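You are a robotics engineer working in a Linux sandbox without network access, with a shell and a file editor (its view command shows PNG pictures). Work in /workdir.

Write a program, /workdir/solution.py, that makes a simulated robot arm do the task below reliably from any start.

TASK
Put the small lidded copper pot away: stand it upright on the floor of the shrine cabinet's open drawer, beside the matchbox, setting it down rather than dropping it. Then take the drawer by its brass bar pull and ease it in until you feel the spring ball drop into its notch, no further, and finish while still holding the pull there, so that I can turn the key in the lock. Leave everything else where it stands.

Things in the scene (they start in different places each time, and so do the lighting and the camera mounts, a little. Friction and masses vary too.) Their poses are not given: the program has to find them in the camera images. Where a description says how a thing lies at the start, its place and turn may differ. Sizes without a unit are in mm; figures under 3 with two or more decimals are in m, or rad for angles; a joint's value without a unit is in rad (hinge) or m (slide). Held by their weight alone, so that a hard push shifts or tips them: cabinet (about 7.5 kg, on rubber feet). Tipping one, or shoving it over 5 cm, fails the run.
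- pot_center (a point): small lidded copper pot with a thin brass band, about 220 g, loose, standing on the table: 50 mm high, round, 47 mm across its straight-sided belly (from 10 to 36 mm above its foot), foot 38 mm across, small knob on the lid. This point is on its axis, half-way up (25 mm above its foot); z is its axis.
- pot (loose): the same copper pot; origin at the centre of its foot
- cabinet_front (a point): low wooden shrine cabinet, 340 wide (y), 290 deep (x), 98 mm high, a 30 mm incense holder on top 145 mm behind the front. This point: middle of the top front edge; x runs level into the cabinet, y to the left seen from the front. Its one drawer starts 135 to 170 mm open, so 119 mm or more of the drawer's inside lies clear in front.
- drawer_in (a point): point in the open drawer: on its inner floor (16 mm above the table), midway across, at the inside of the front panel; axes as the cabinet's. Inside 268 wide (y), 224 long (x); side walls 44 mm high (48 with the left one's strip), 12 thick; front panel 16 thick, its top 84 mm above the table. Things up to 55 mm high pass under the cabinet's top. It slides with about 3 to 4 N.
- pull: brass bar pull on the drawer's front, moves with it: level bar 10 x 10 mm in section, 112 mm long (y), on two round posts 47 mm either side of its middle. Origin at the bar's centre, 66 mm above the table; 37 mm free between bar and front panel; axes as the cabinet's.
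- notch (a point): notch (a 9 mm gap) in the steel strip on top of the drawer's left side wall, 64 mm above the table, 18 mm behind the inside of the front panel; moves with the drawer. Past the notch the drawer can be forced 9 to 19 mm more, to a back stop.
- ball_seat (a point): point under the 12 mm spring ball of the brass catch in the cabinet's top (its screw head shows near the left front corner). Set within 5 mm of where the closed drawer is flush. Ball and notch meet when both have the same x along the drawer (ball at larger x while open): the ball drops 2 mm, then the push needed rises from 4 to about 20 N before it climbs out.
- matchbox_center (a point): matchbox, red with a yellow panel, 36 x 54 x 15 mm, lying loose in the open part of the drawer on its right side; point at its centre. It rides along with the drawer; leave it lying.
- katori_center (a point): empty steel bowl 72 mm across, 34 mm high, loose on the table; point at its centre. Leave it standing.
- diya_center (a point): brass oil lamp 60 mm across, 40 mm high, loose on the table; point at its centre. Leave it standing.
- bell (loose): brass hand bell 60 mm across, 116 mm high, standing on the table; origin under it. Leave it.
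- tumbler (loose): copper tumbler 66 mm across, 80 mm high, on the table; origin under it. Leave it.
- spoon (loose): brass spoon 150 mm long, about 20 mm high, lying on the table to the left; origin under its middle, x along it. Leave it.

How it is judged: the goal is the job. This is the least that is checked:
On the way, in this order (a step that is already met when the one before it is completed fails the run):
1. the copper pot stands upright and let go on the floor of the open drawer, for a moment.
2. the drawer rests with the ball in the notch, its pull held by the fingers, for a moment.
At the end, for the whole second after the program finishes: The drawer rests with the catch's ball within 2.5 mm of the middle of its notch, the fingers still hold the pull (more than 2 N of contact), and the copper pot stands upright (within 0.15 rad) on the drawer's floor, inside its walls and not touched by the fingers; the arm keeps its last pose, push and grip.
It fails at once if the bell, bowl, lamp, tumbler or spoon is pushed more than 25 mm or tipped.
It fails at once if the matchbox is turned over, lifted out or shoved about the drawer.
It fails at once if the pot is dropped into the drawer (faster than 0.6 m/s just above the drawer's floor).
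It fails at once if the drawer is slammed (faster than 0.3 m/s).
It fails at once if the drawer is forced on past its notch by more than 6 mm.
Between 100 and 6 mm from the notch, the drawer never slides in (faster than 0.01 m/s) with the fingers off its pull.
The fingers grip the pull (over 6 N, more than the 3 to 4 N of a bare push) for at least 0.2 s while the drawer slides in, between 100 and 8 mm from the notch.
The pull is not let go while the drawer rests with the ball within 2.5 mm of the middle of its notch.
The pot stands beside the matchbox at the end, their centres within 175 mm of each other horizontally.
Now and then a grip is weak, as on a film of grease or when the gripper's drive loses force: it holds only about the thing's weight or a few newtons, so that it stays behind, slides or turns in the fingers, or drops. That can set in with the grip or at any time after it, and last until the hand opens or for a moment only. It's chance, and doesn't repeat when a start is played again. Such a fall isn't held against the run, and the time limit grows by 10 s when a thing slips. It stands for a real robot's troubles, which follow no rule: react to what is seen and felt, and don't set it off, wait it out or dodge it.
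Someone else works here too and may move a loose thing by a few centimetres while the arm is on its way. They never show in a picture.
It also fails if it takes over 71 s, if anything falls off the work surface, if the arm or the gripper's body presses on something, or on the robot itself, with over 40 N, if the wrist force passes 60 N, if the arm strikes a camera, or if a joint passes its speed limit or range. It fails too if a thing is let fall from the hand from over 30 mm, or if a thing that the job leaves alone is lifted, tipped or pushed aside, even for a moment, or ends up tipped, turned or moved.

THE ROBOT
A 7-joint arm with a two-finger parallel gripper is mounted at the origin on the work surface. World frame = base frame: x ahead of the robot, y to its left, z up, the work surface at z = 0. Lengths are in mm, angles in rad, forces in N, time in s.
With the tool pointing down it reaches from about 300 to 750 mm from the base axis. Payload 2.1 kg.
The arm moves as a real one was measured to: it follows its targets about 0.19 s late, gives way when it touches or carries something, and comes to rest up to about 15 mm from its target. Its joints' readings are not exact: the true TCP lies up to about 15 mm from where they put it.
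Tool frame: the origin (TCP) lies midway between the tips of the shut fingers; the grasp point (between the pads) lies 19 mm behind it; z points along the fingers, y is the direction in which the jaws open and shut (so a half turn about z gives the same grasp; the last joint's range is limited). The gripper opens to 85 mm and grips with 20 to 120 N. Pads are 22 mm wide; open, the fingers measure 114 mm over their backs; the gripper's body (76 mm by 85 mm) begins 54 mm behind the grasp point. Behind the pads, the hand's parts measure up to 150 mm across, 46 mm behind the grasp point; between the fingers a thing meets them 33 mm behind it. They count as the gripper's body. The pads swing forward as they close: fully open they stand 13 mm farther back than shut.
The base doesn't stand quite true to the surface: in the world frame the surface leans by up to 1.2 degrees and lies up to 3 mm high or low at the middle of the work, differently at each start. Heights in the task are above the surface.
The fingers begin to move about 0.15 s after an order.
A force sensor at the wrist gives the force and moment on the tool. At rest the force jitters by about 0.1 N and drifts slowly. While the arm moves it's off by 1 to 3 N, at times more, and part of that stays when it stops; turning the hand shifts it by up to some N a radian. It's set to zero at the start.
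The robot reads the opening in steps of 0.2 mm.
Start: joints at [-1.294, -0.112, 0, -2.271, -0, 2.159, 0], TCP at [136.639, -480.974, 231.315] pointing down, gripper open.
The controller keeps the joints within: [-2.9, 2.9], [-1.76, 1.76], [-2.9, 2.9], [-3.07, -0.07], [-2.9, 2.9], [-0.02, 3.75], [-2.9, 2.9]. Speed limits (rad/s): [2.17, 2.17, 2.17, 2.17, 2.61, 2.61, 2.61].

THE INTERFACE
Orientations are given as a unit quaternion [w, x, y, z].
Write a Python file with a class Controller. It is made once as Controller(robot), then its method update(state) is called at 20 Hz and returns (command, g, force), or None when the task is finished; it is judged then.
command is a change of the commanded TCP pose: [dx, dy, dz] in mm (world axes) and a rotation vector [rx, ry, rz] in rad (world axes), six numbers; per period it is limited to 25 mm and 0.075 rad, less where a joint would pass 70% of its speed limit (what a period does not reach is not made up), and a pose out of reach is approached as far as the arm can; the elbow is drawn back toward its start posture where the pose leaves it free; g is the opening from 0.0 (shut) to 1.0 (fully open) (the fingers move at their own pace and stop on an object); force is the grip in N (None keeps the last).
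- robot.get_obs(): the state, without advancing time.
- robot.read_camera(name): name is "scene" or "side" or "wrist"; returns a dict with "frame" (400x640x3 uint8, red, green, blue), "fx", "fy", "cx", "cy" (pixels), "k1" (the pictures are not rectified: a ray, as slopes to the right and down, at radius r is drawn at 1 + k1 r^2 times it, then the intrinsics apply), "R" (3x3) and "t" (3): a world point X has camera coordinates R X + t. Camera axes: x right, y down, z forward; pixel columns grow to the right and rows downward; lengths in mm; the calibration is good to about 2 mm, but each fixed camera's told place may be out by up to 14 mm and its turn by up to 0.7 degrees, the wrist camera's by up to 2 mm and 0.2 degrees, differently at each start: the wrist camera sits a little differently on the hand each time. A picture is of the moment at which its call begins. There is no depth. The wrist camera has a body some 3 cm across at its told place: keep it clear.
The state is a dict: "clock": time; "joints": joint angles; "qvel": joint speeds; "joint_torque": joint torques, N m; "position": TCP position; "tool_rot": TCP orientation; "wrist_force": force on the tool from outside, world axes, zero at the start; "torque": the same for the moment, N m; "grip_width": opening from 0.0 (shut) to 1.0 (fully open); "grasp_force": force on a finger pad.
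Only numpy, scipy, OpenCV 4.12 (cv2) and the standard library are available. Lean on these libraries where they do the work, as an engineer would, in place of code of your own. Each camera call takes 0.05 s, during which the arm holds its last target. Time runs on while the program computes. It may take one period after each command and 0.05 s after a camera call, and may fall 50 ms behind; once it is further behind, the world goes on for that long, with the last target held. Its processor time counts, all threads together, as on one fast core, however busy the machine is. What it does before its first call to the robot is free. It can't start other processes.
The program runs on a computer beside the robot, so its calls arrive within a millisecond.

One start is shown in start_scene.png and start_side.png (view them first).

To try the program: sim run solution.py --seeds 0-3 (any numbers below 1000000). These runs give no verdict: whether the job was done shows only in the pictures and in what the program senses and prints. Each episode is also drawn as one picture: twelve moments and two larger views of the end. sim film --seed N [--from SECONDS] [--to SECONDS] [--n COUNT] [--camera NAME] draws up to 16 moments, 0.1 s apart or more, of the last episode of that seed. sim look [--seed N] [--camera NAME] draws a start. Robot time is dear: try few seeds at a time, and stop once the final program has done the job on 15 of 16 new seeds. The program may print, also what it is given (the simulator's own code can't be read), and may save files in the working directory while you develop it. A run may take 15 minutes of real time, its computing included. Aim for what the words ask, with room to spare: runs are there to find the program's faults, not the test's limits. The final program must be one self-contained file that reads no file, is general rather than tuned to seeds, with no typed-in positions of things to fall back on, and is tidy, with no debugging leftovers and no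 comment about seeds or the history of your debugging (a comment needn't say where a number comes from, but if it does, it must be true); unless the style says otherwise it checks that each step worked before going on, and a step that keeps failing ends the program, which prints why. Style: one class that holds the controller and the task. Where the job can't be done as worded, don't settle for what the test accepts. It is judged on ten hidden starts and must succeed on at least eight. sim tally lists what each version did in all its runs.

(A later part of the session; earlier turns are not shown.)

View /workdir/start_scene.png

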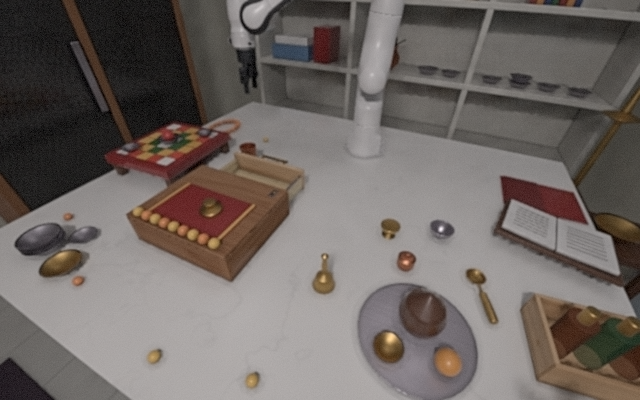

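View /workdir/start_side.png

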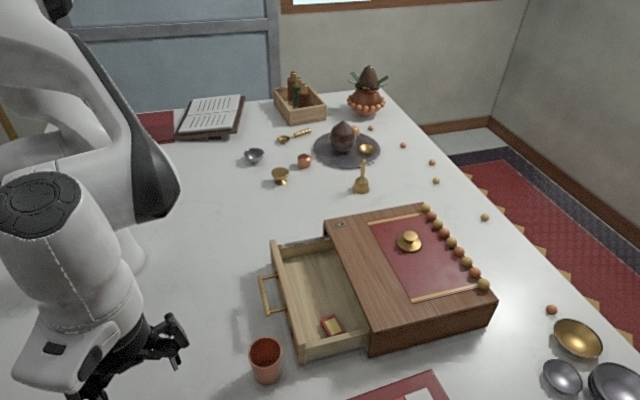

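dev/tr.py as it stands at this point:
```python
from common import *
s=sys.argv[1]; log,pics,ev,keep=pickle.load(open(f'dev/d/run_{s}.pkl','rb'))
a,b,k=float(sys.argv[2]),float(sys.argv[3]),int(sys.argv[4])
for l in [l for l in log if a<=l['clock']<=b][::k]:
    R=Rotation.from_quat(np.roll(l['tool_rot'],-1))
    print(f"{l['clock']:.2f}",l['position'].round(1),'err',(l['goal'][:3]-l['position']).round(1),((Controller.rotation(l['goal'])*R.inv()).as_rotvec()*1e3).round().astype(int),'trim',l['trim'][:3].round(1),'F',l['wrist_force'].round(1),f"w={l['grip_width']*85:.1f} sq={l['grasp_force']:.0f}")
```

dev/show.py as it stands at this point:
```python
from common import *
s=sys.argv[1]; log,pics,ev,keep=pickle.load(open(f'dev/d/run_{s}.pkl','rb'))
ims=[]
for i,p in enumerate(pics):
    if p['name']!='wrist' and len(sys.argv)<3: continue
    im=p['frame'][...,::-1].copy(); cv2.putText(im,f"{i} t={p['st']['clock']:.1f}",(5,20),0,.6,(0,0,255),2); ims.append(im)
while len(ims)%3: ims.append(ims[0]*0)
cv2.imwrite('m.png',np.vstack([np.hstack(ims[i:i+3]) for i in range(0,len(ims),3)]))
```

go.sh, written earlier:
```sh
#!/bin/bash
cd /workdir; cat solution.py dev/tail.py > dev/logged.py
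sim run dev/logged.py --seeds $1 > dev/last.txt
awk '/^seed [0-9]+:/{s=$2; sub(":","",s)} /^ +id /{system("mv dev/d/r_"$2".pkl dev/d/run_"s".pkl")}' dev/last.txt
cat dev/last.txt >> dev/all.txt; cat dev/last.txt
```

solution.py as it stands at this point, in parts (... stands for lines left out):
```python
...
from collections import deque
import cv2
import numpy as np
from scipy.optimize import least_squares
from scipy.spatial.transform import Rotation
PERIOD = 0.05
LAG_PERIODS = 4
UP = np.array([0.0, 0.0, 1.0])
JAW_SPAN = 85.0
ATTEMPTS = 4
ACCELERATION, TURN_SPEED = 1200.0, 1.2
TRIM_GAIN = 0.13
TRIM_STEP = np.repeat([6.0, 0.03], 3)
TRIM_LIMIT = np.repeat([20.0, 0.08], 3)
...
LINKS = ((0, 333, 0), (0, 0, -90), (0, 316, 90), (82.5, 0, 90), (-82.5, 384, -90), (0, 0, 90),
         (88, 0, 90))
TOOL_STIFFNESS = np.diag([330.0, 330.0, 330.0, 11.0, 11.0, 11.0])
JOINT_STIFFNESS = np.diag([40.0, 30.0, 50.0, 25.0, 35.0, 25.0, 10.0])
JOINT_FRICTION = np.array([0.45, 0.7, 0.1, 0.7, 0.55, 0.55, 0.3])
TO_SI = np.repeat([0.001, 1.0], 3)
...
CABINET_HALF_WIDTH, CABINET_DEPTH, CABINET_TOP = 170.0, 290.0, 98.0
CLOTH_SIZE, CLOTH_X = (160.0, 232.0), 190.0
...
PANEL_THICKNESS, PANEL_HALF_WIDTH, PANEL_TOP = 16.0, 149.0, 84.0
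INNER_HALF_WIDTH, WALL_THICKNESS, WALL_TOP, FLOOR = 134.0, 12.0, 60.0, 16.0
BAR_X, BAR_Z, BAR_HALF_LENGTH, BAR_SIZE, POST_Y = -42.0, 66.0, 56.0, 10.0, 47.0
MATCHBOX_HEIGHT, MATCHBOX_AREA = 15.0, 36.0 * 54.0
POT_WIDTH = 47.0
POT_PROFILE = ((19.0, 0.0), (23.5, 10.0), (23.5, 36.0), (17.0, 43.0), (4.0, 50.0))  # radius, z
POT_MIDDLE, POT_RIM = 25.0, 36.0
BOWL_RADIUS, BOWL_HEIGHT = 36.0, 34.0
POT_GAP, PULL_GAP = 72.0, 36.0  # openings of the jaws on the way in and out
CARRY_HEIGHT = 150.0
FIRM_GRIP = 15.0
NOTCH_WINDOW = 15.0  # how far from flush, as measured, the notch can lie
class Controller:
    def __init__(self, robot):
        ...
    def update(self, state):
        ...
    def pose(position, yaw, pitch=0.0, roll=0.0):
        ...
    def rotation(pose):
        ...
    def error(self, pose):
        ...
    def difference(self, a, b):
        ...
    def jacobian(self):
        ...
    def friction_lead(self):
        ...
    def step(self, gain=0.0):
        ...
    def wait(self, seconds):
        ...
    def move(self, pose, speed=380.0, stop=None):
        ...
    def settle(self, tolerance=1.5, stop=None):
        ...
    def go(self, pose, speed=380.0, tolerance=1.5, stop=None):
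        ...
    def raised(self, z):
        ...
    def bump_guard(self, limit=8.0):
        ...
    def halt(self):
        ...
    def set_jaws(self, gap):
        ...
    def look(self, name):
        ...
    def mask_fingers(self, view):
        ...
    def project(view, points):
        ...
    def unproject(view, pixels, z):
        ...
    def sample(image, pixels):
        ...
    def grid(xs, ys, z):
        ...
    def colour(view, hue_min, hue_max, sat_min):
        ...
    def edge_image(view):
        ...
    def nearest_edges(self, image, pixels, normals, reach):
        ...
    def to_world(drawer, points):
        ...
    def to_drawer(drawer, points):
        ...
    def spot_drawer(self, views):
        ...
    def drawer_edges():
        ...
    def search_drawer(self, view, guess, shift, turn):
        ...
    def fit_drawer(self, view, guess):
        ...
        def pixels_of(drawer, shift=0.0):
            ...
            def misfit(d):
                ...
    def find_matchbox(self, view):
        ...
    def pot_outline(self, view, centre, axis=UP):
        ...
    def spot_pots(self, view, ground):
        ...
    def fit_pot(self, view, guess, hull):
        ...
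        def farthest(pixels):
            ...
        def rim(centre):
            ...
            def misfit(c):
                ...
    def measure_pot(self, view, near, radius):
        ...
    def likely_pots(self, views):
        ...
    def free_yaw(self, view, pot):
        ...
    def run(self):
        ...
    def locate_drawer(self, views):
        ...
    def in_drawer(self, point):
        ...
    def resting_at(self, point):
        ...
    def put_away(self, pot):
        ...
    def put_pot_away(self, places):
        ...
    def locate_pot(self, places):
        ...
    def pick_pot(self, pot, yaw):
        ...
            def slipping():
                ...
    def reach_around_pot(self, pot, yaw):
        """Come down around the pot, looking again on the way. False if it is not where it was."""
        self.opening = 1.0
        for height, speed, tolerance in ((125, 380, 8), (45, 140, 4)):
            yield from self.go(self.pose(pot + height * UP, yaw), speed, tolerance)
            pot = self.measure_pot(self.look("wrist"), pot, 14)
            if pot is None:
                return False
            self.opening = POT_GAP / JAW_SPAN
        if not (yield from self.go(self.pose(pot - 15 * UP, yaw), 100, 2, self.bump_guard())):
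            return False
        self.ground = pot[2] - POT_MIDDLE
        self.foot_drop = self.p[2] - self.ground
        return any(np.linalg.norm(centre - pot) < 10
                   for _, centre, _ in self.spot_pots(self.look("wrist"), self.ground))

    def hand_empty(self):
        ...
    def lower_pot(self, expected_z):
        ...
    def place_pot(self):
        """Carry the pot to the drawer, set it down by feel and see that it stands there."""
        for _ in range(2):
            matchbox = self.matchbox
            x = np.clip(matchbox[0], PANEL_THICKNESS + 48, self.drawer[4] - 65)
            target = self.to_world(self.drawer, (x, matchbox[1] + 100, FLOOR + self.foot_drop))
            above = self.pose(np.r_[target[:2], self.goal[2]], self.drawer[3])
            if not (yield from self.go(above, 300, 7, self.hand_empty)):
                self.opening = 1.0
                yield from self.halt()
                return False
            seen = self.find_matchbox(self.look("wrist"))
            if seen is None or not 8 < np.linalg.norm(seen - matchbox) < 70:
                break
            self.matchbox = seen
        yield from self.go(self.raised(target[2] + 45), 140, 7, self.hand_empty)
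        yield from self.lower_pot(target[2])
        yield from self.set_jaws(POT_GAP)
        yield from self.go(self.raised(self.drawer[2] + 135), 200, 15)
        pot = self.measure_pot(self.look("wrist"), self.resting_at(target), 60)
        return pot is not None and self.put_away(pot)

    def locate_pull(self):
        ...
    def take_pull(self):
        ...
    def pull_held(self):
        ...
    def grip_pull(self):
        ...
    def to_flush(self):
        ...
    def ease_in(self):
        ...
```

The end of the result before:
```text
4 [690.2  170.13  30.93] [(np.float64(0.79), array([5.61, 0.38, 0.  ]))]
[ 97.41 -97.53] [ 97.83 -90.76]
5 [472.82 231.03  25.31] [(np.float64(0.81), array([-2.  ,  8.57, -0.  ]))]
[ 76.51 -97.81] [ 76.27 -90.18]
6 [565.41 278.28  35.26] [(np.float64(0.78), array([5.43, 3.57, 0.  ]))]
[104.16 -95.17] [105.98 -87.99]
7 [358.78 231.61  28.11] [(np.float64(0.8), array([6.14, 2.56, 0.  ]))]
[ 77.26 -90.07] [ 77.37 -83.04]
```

```bash
cd /workdir; sed -i 's/norm(centre - pot) < 10/norm(centre - pot) < 15/; s/not 8 < np.linalg.norm(seen/not 15 < np.linalg.norm(seen/' solution.py; dev/go.sh 8-15 | grep -v -E "likely|spot_dr|drawn|fit_|find_m|free_y| id "
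```

```text
seed 8: ran (35.43 s, 0.18 s of it while the program computed)
  peaks (forces smoothed over 0.04 s; joint_speed as a share of its limit): {'wrist_N': 8.71, 'joint_speed': 0.43}; upsets: ['pot was moved 16 mm at 6.0 s']
  printed:
      6.4 reach_around_pot -> False p=[458.4 157.9 148.2] w=85.0 sq=0
      6.5 pick_pot -> False p=[459.  158.1 148.4] w=85.0 sq=0
     11.5 reach_around_pot -> True p=[463.9 172.1  15.1] w=72.1 sq=0
     13.4 pick_pot -> True p=[468.1 171.8 143.3] w=45.1 sq=42
     18.7 lower_pot -> None p=[592.5 -94.2  32.8] w=45.1 sq=42
     20.4 place_pot -> True p=[595.6 -92.  145.3] w=72.1 sq=0
     25.7 grip_pull -> True p=[ 458.1 -102.5   62.4] w=8.7 sq=43
     25.7 take_pull -> None p=[ 458.1 -102.5   62.4] w=8.7 sq=43
    left -4.6658271566688825 7.974805253601551 5.404568152869496
     34.1 ease_in -> None p=[619.9 -91.6  62.7] w=8.7 sq=43
    Done at 34.1 s: the pot is in the drawer and the ball in its notch.
seed 9: ran (36.13 s, 0.18 s of it while the program computed)
  peaks (forces smoothed over 0.04 s; joint_speed as a share of its limit): {'wrist_N': 7.89, 'joint_speed': 0.42}; upsets: ['pot was moved 22 mm at 6.6 s']
  printed:
      7.0 reach_around_pot -> False p=[543.1 248.1 148.6] w=85.0 sq=0
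      7.1 pick_pot -> False p=[543.5 248.5 148.6] w=85.0 sq=0
     12.2 reach_around_pot -> True p=[522.2 242.4  15.6] w=72.1 sq=0
     14.1 pick_pot -> True p=[524.  241.9 144.1] w=45.1 sq=42
     20.1 lower_pot -> None p=[ 631.8 -168.7   34.8] w=45.1 sq=42
     21.8 place_pot -> True p=[ 634.  -167.9  146.6] w=72.1 sq=0
     27.3 grip_pull -> True p=[ 503.2 -182.4   64.8] w=8.7 sq=43
     27.3 take_pull -> None p=[ 503.2 -182.4   64.8] w=8.7 sq=43
    left 0.8538814791435243 7.1990268930042784 4.666984403010112
     34.8 ease_in -> None p=[ 655.5 -172.3   64.1] w=8.7 sq=43
    Done at 34.8 s: the pot is in the drawer and the ball in its notch.
seed 10: ran (34.86 s, 0.21 s of it while the program computed)
  peaks (forces smoothed over 0.04 s; joint_speed as a share of its limit): {'wrist_N': 8.47, 'joint_speed': 0.44}
  printed:
     10.2 reach_around_pot -> True p=[454.9 250.9  17.9] w=72.1 sq=0
     12.1 pick_pot -> True p=[459.5 250.9 143.2] w=45.1 sq=43
     17.9 lower_pot -> None p=[562.5 -89.   31.4] w=45.1 sq=43
     19.6 place_pot -> True p=[565.5 -87.6 147.6] w=72.1 sq=0
     25.0 grip_pull -> True p=[434.3 -79.4  60.8] w=8.7 sq=44
     25.0 take_pull -> None p=[434.3 -79.4  60.8] w=8.7 sq=44
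    left -7.010149944658707 7.711409394356178 5.098186975438832
     33.5 ease_in -> None p=[590.2 -97.2  60. ] w=8.7 sq=44
    Done at 33.5 s: the pot is in the drawer and the ball in its notch.
seed 11: ran (46.8 s, 0.2 s of it while the program computed)
  peaks (forces smoothed over 0.04 s; joint_speed as a share of its limit): {'wrist_N': 21.67, 'joint_speed': 0.44}
  printed:
     10.9 reach_around_pot -> True p=[565.8 433.9  10.6] w=72.1 sq=0
     13.8 halt -> None p=[573.1 439.4  49.2] w=0.0 sq=10
     13.8 lower_pot -> None p=[573.1 439.4  49.2] w=0.0 sq=10
     15.7 pick_pot -> False p=[564.1 433.  119.1] w=72.1 sq=0
     23.4 reach_around_pot -> True p=[524.6 420.2  10.2] w=72.1 sq=0
     25.2 pick_pot -> True p=[528.8 421.4 140. ] w=45.0 sq=42
     31.6 lower_pot -> None p=[574.1 -87.3  32.4] w=45.0 sq=43
     33.3 place_pot -> True p=[574.4 -84.2 141.7] w=72.1 sq=0
     38.6 grip_pull -> True p=[458.1 -70.   56.8] w=8.7 sq=43
     38.6 take_pull -> None p=[458.1 -70.   56.8] w=8.7 sq=43
    left 5.108138430207276 6.82254297321144 4.252679100990894
     45.5 ease_in -> None p=[593.7 -90.4  59.2] w=8.7 sq=44
    Done at 45.5 s: the pot is in the drawer and the ball in its notch.
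seed 12: ran (32.94 s, 0.19 s of it while the program computed)
  peaks (forces smoothed over 0.04 s; joint_speed as a share of its limit): {'wrist_N': 8.69, 'joint_speed': 0.44}
  printed:
     10.3 reach_around_pot -> True p=[653.  229.9  15.5] w=72.1 sq=0
     12.2 pick_pot -> True p=[654.4 229.2 142.7] w=45.1 sq=43
     17.0 lower_pot -> None p=[570.9 -56.6  34.2] w=45.1 sq=43
     18.7 place_pot -> True p=[573.9 -55.2 145.2] w=72.1 sq=0
     24.0 grip_pull -> True p=[445.4 -38.6  63.2] w=8.7 sq=42
     24.0 take_pull -> None p=[445.4 -38.6  63.2] w=8.7 sq=42
    left 0.8132430760893072 7.5726867251994605 4.88907651279567
     31.6 ease_in -> None p=[594.7 -54.7  66.6] w=8.7 sq=44
    Done at 31.6 s: the pot is in the drawer and the ball in its notch.
seed 13: ran (33.31 s, 0.21 s of it while the program computed)
  peaks (forces smoothed over 0.04 s; joint_speed as a share of its limit): {'wrist_N': 8.28, 'joint_speed': 0.45}; upsets: ['pot was moved 32 mm at 5.2 s']
  printed:
     10.2 reach_around_pot -> True p=[537.8 297.   15.5] w=72.1 sq=0
     12.1 pick_pot -> True p=[539.8 297.5 139.7] w=45.5 sq=42
     18.3 lower_pot -> None p=[560.5 -90.6  28.1] w=45.5 sq=43
     20.1 place_pot -> True p=[561.2 -88.9 146.2] w=72.1 sq=0
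     25.6 grip_pull -> True p=[441.9 -79.5  59.2] w=8.9 sq=43
     25.6 take_pull -> None p=[441.9 -79.5  59.2] w=8.9 sq=43
    left 9.246649291958832 7.431187049928023 4.872292228529227
     32.0 ease_in -> None p=[577.3 -90.8  58.8] w=8.9 sq=43
    Done at 32.0 s: the pot is in the drawer and the ball in its notch.
seed 14: ran (35.48 s, 0.18 s of it while the program computed)
  peaks (forces smoothed over 0.04 s; joint_speed as a share of its limit): {'wrist_N': 8.17, 'joint_speed': 0.44}
  printed:
     10.5 reach_around_pot -> True p=[499.3 262.2   9. ] w=72.1 sq=0
     12.5 pick_pot -> True p=[502.  261.4 145.9] w=45.3 sq=42
     19.5 lower_pot -> None p=[ 543.4 -300.4   32.4] w=45.3 sq=42
     21.2 place_pot -> True p=[ 546.1 -299.7  147.3] w=72.1 sq=0
     26.6 grip_pull -> True p=[ 412.6 -314.4   66.2] w=8.5 sq=43
     26.6 take_pull -> None p=[ 412.6 -314.4   66.2] w=8.5 sq=43
    left 2.0464902562422083 7.251725485072776 4.556492588547872
     34.1 ease_in -> None p=[ 567.3 -300.3   68.7] w=8.5 sq=43
    Done at 34.1 s: the pot is in the drawer and the ball in its notch.
seed 15: ran (33.64 s, 0.19 s of it while the program computed)
  peaks (forces smoothed over 0.04 s; joint_speed as a share of its limit): {'wrist_N': 8.31, 'joint_speed': 0.43}
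  printed:
      9.7 reach_around_pot -> True p=[588.1 198.2  14.5] w=72.1 sq=0
     11.6 pick_pot -> True p=[592.6 197.9 138.9] w=45.1 sq=43
     16.9 lower_pot -> None p=[ 537.9 -147.3   25.8] w=45.1 sq=43
     18.6 place_pot -> True p=[ 540.1 -146.6  140.4] w=72.1 sq=0
     24.2 grip_pull -> True p=[ 405.  -128.1   55. ] w=8.7 sq=43
     24.2 take_pull -> None p=[ 405.  -128.1   55. ] w=8.7 sq=43
    left -2.6238759554487814 7.528917049914039 4.819815326905171
     32.3 ease_in -> None p=[ 562.  -150.6   56.7] w=8.7 sq=43
    Done at 32.3 s: the pot is in the drawer and the ball in its notch.
8 run
```

```bash
cd /workdir; python3 dev/tr.py 11 9 15 2; python3 dev/show.py 11; grep -A22 "^seed 11: ran" dev/last.txt
```

View /workdir/m.png

```text
9.00 [568.  434.6 101.9] err [  0.7   0.1 -27.9] [ 5  3 -1] trim [-1.4  2.8  4.7] F [0.7 2.1 0.1] w=72.1 sq=0
9.10 [567.  434.1  88.6] err [  1.4   0.4 -19.7] [5 1 1] trim [-0.9  3.   4.7] F [ 0.3  1.5 -0.4] w=72.1 sq=0
9.20 [566.5 434.   77.5] err [ 1.8  0.6 -9.4] [5 0 2] trim [-0.6  3.2  4.7] F [0.6 1.6 0.1] w=72.1 sq=0
9.30 [566.5 434.1  70.1] err [ 1.9  0.5 -2. ] [ 4 -1  4] trim [-0.6  3.2  4.7] F [ 0.3  2.5 -0.5] w=72.1 sq=0
9.40 [566.6 434.2  67.1] err [1.7 0.3 1.1] [4 0 7] trim [-0.3  3.2  4.8] F [ 0.5  2.5 -0.4] w=72.1 sq=0
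9.50 [566.9 434.5  66.9] err [ 1.5 -0.   0.8] [3 0 9] trim [0.1 3.2 5. ] F [ 0.7  2.3 -0. ] w=72.1 sq=0
9.65 [567.  434.9  66.7] err [ 1.3 -0.4 -2.9] [ 2  1 12] trim [0.4 3.1 5. ] F [0.6 2.4 0.2] w=72.1 sq=0
9.75 [567.1 435.   66.6] err [ 1.  -0.3 -9.4] [ 2  2 13] trim [0.7 3.  5. ] F [0.3 2.5 0.3] w=72.1 sq=0
9.85 [567.4 434.9  66.1] err [  0.5  -0.2 -17.5] [ 2  3 14] trim [1.  2.9 5. ] F [0.3 2.2 0.9] w=72.1 sq=0
9.95 [567.7 435.1  63.2] err [  0.1  -0.2 -24. ] [ 2  3 16] trim [1.2 2.8 5. ] F [0.  2.2 1.2] w=72.1 sq=0
10.05 [567.6 435.1  56.6] err [  0.   -0.1 -26.9] [ 1  3 15] trim [1.3 2.7 5. ] F [0.5 2.  0.8] w=72.1 sq=0
10.15 [567.2 434.9  47.1] err [  0.3   0.1 -26. ] [ 1  2 13] trim [1.5 2.6 5. ] F [0.9 2.7 0.6] w=72.1 sq=0
10.25 [566.7 434.6  36.5] err [  0.6   0.5 -22. ] [ 1  0 10] trim [1.8 2.7 5. ] F [ 0.8  2.2 -0. ] w=72.1 sq=0
10.35 [566.2 434.1  26.3] err [  1.    1.  -15.6] [ 1 -1  6] trim [2.1 2.8 5. ] F [ 0.6  2.1 -0.4] w=72.1 sq=0
10.45 [565.7 433.6  17.9] err [ 1.5  1.5 -7.7] [ 1 -3  3] trim [2.3 3.  5. ] F [ 0.4  2.7 -0.3] w=72.1 sq=0
10.55 [565.3 433.3  12.3] err [ 1.9  1.9 -2.2] [ 1 -4  1] trim [2.3 3.  5. ] F [ 0.7  2.4 -0.5] w=72.1 sq=0
10.65 [565.2 433.1  10.1] err [2.  2.  0.1] [ 1 -4  0] trim [2.5 3.2 5. ] F [ 0.3  2.2 -0.1] w=72.1 sq=0
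10.75 [565.4 433.4  10.1] err [1.8 1.8 0. ] [ 1 -3  0] trim [3.  3.7 5. ] F [0.5 2.3 0.1] w=72.1 sq=0
10.85 [565.6 433.8  10.4] err [ 1.6  1.4 -0.3] [ 0 -3 -1] trim [3.5 4.1 5. ] F [0.4 2.1 0.1] w=72.1 sq=0
11.00 [566.1 434.3  11. ] err [ 1.1  0.8 -0.8] [ 0 -1 -1] trim [3.5 4.1 5. ] F [0.5 2.3 0.3] w=72.1 sq=0
11.10 [566.3 434.6  11.2] err [ 0.9  0.6 -1.1] [-1 -1 -1] trim [3.5 4.1 5. ] F [0.4 2.2 0.2] w=72.1 sq=0
11.20 [566.4 434.7  11.3] err [ 0.8  0.5 -1.1] [-1  0 -1] trim [3.5 4.1 5. ] F [0.4 2.3 0.1] w=59.2 sq=0
11.30 [566.9 435.   11.7] err [ 0.3  0.2 -1.6] [-1  1 -1] trim [3.5 4.1 5. ] F [1.3 2.3 0.4] w=45.1 sq=41
11.40 [567.5 435.5  12.3] err [-0.3 -0.4 -1.6] [-3  2  0] trim [3.4 4.1 4.9] F [ 0.7  2.5 -1.5] w=45.1 sq=42
11.50 [567.4 435.5  11.9] err [-0.2 -0.3  2.7] [-2  2 -1] trim [3.4 4.  4.9] F [0.1 2.6 0.2] w=45.1 sq=40
11.60 [567.5 435.6  12. ] err [-0.3 -0.4  9.8] [-2  2 -1] trim [3.3 3.9 4.9] F [ 0.5  2.2 -0.8] w=45.1 sq=40
11.70 [567.6 435.7  12.4] err [-0.4 -0.6 19.3] [-4  2 -1] trim [3.2 3.7 4.9] F [ 0.6  2.3 -2.3] w=45.3 sq=28
11.80 [567.8 435.8  15. ] err [-0.6 -0.6 28.7] [-5  0 -1] trim [3.1 3.6 4.9] F [ 0.7  2.1 -2.3] w=45.3 sq=26
11.90 [568.3 436.   22.1] err [-1.1 -0.9 35.2] [-7 -2 -1] trim [2.8 3.4 4.9] F [ 0.2  2.2 -1.7] w=45.3 sq=18
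12.00 [569.1 436.5  33.9] err [-1.7 -1.2 18.7] [-10  -4  -1] trim [2.8 3.4 4.9] F [ 0.6  2.7 -1.2] w=43.9 sq=22
12.10 [571.1 438.   49.4] err [-3.2 -2.3 -7. ] [-15  -1  -1] trim [2.8 3.4 4.9] F [0.3 2.5 2.2] w=28.2 sq=0
12.20 [573.5 439.8  56.1] err [ -5.   -3.8 -24. ] [-22   6  -1] trim [2.8 3.4 4.9] F [1.2 2.9 1.8] w=12.3 sq=0
12.30 [572.5 438.7  52. ] err [ -3.8  -2.5 -24.5] [-19   1  -1] trim [2.8 3.4 4.9] F [0.5 2.2 1. ] w=0.2 sq=0
12.40 [572.9 439.1  49.7] err [ -4.1  -2.8 -22.2] [-18   1  -1] trim [2.8 3.4 4.9] F [-0.3  1.6  8.5] w=0.0 sq=4
12.50 [573.3 439.4  49.6] err [ -4.6  -3.2 -22.1] [-17   2  -2] trim [2.8 3.4 4.9] F [-1.4  0.7 11.6] w=0.0 sq=6
12.60 [573.4 439.5  49.7] err [ -4.7  -3.3 -22.1] [-16   3  -2] trim [1.6 2.5 3.3] F [-0.8  1.3 11. ] w=0.0 sq=5
12.70 [573.4 439.5  49.6] err [ -4.6  -3.3 -22.1] [-15   4  -3] trim [0.4 1.7 1.8] F [-1.1  1.1 11.4] w=0.0 sq=6
12.80 [573.4 439.5  49.6] err [ -4.6  -3.3 -22.1] [-14   5  -3] trim [-0.8  0.8  0.2] F [-1.1  0.9 12.4] w=0.0 sq=6
12.90 [573.3 439.5  49.5] err [ -4.6  -3.3 -22. ] [-13   6  -4] trim [-2.  -0.  -1.3] F [-1.3  0.8 13.8] w=0.0 sq=7
13.00 [573.3 439.5  49.5] err [ -4.6  -3.3 -22. ] [-11   7  -5] trim [-3.2 -0.9 -2.9] F [-1.5  0.6 15.1] w=0.0 sq=7
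13.10 [573.3 439.5  49.4] err [ -4.6  -3.3 -21.9] [-10   8  -6] trim [-4.4 -1.8 -4.5] F [-1.5  0.6 16.4] w=0.0 sq=8
13.20 [573.3 439.5  49.4] err [ -4.5  -3.3 -21.9] [-8  8 -6] trim [-5.6 -2.6 -6. ] F [-1.7  0.6 17.2] w=0.0 sq=9
13.30 [573.3 439.5  49.4] err [ -4.5  -3.3 -21.8] [-7  9 -7] trim [-6.7 -3.5 -7.6] F [-1.8  0.5 18. ] w=0.0 sq=9
13.40 [573.2 439.5  49.4] err [ -4.5  -3.3 -21.8] [-7 10 -7] trim [-7.9 -4.3 -9.1] F [-1.9  0.6 18.4] w=0.0 sq=9
13.50 [573.2 439.5  49.3] err [ -4.5  -3.3 -21.8] [-6 10 -7] trim [ -9.1  -5.2 -10.7] F [-1.7  0.6 19. ] w=0.0 sq=9
13.60 [573.2 439.4  49.3] err [ -4.5  -3.2 -21.8] [-6 10 -7] trim [-10.2  -6.  -12.3] F [-1.6  0.9 19.3] w=0.0 sq=10
13.70 [573.1 439.4  49.3] err [ -4.4  -3.2 -21.8] [-6 10 -6] trim [-11.4  -6.8 -13.8] F [-1.3  1.  19.7] w=0.0 sq=10
13.80 [573.1 439.4  49.2] err [ -4.4  -3.2 -21.7] [-6 10 -6] trim [-12.5  -7.6 -15.4] F [-1.1  1.2 20.6] w=0.0 sq=10
13.90 [573.1 439.4  49.2] err [ -4.3  -3.1 -21.6] [-6  9 -5] trim [-12.5  -7.6 -15.4] F [-0.8  1.3 21.4] w=0.0 sq=11
14.00 [573.1 439.3  49.1] err [ -4.3  -3.1 -21.6] [-7  9 -4] trim [-12.5  -7.6 -15.4] F [-0.7  1.3 21.7] w=0.0 sq=11
14.10 [573.8 439.   49.3] err [ -5.1  -2.7 -21.8] [-7 10 -3] trim [-12.5  -7.6 -15.4] F [ 2.9  3.7 20.5] w=13.2 sq=10
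14.20 [573.9 438.4  48.7] err [ -5.2  -2.2 -21.2] [-6 10 -2] trim [-12.5  -7.6 -15.4] F [ 2.8  3.2 18.2] w=28.2 sq=9
14.30 [573.5 437.9  47. ] err [ -4.8  -1.6 -19.5] [-5  8 -2] trim [-12.5  -7.6 -15.4] F [ 2.7  3.4 16.8] w=43.1 sq=8
14.40 [572.5 437.3  44.2] err [ -3.8  -1.  -16.7] [-3  4 -1] trim [-12.5  -7.6 -15.4] F [ 2.4  3.1 14.9] w=57.7 sq=7
14.50 [571.1 436.5  40.2] err [ -2.4  -0.2 -12.7] [ 0 -1 -1] trim [-12.5  -7.6 -15.4] F [ 1.4  2.1 20. ] w=71.3 sq=11
14.60 [571.1 436.4  39.9] err [ -2.3  -0.2 -12.4] [ 0 -1  0] trim [-12.5  -7.6 -15.4] F [ 2.9  3.2 15.8] w=72.1 sq=8
14.70 [571.1 436.4  39.9] err [ -2.4  -0.2 -11.4] [ 0 -1  0] trim [-12.8  -7.7 -15.5] F [ 2.9  3.4 16.2] w=72.1 sq=8
14.80 [571.1 436.4  39.9] err [-2.3 -0.2 -4.3] [ 0 -1  0] trim [-13.5  -7.7 -15.6] F [ 2.9  3.2 16.4] w=72.1 sq=8
14.90 [570.7 436.3  40.1] err [-2.  -0.   8.1] [ 1 -2  0] trim [-14.   -7.8 -15.6] F [ 2.4  3.6 12.8] w=72.1 sq=6
15.00 [568.8 435.5  40.1] err [-0.1  0.7 24.5] [ 4 -8  0] trim [-14.2  -7.6 -15.6] F [1.7 3.  7.4] w=72.1 sq=4
seed 11: ran (46.8 s, 0.2 s of it while the program computed)
  peaks (forces smoothed over 0.04 s; joint_speed as a share of its limit): {'wrist_N': 21.67, 'joint_speed': 0.44}
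  printed:
      0.1 likely_pots -> [array([560.98, 438.27,  25.  ]), array([ 357.13, -415.75,   25.  ]), array([ 426.77, -695.9 ,   25.  ])] 
      0.1 spot_drawer -> [480.46 -64.06   0.    -0.12 152.  ] 
      3.2 fit_drawer -> [498.91 -77.09  -1.93  -0.16 142.59] 
      3.2 find_matchbox -> [ 73.73 -97.91] 
      6.2 fit_pot -> (array([572.12, 436.4 ,  22.92]), np.float64(1.0)) 
      6.2 free_yaw -> 1.8516230593586467 
      8.2 fit_pot -> (array([568.38, 434.53,  23.15]), np.float64(1.0)) 
      9.5 fit_pot -> (array([567.19, 435.15,  25.15]), np.float64(1.0)) 
     10.9 reach_around_pot -> True p=[565.8 433.9  10.6] w=72.1 sq=0
     13.8 halt -> None p=[573.1 439.4  49.2] w=0.0 sq=10
     13.8 lower_pot -> None p=[573.1 439.4  49.2] w=0.0 sq=10
     15.7 pick_pot -> False p=[564.1 433.  119.1] w=72.1 sq=0
     15.7 likely_pots -> [array([520.33, 422.79,  25.  ]), array([ 356.92, -415.42,   25.  ])] 
     18.6 fit_pot -> (array([529.92, 422.04,  23.12]), np.float64(1.0)) 
     18.6 free_yaw -> 1.572545738341941 
     20.8 fit_pot -> (array([526.87, 421.06,  23.99]), np.float64(1.0)) 
     21.9 fit_pot -> (array([525.75, 421.75,  24.95]), np.float64(1.0)) 
     23.4 reach_around_pot -> True p=[524.6 420.2  10.2] w=72.1 sq=0
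     25.2 pick_pot -> True p=[528.8 421.4 140. ] w=45.0 sq=42
     28.6 find_matchbox -> [ 73.8  -92.09]
```

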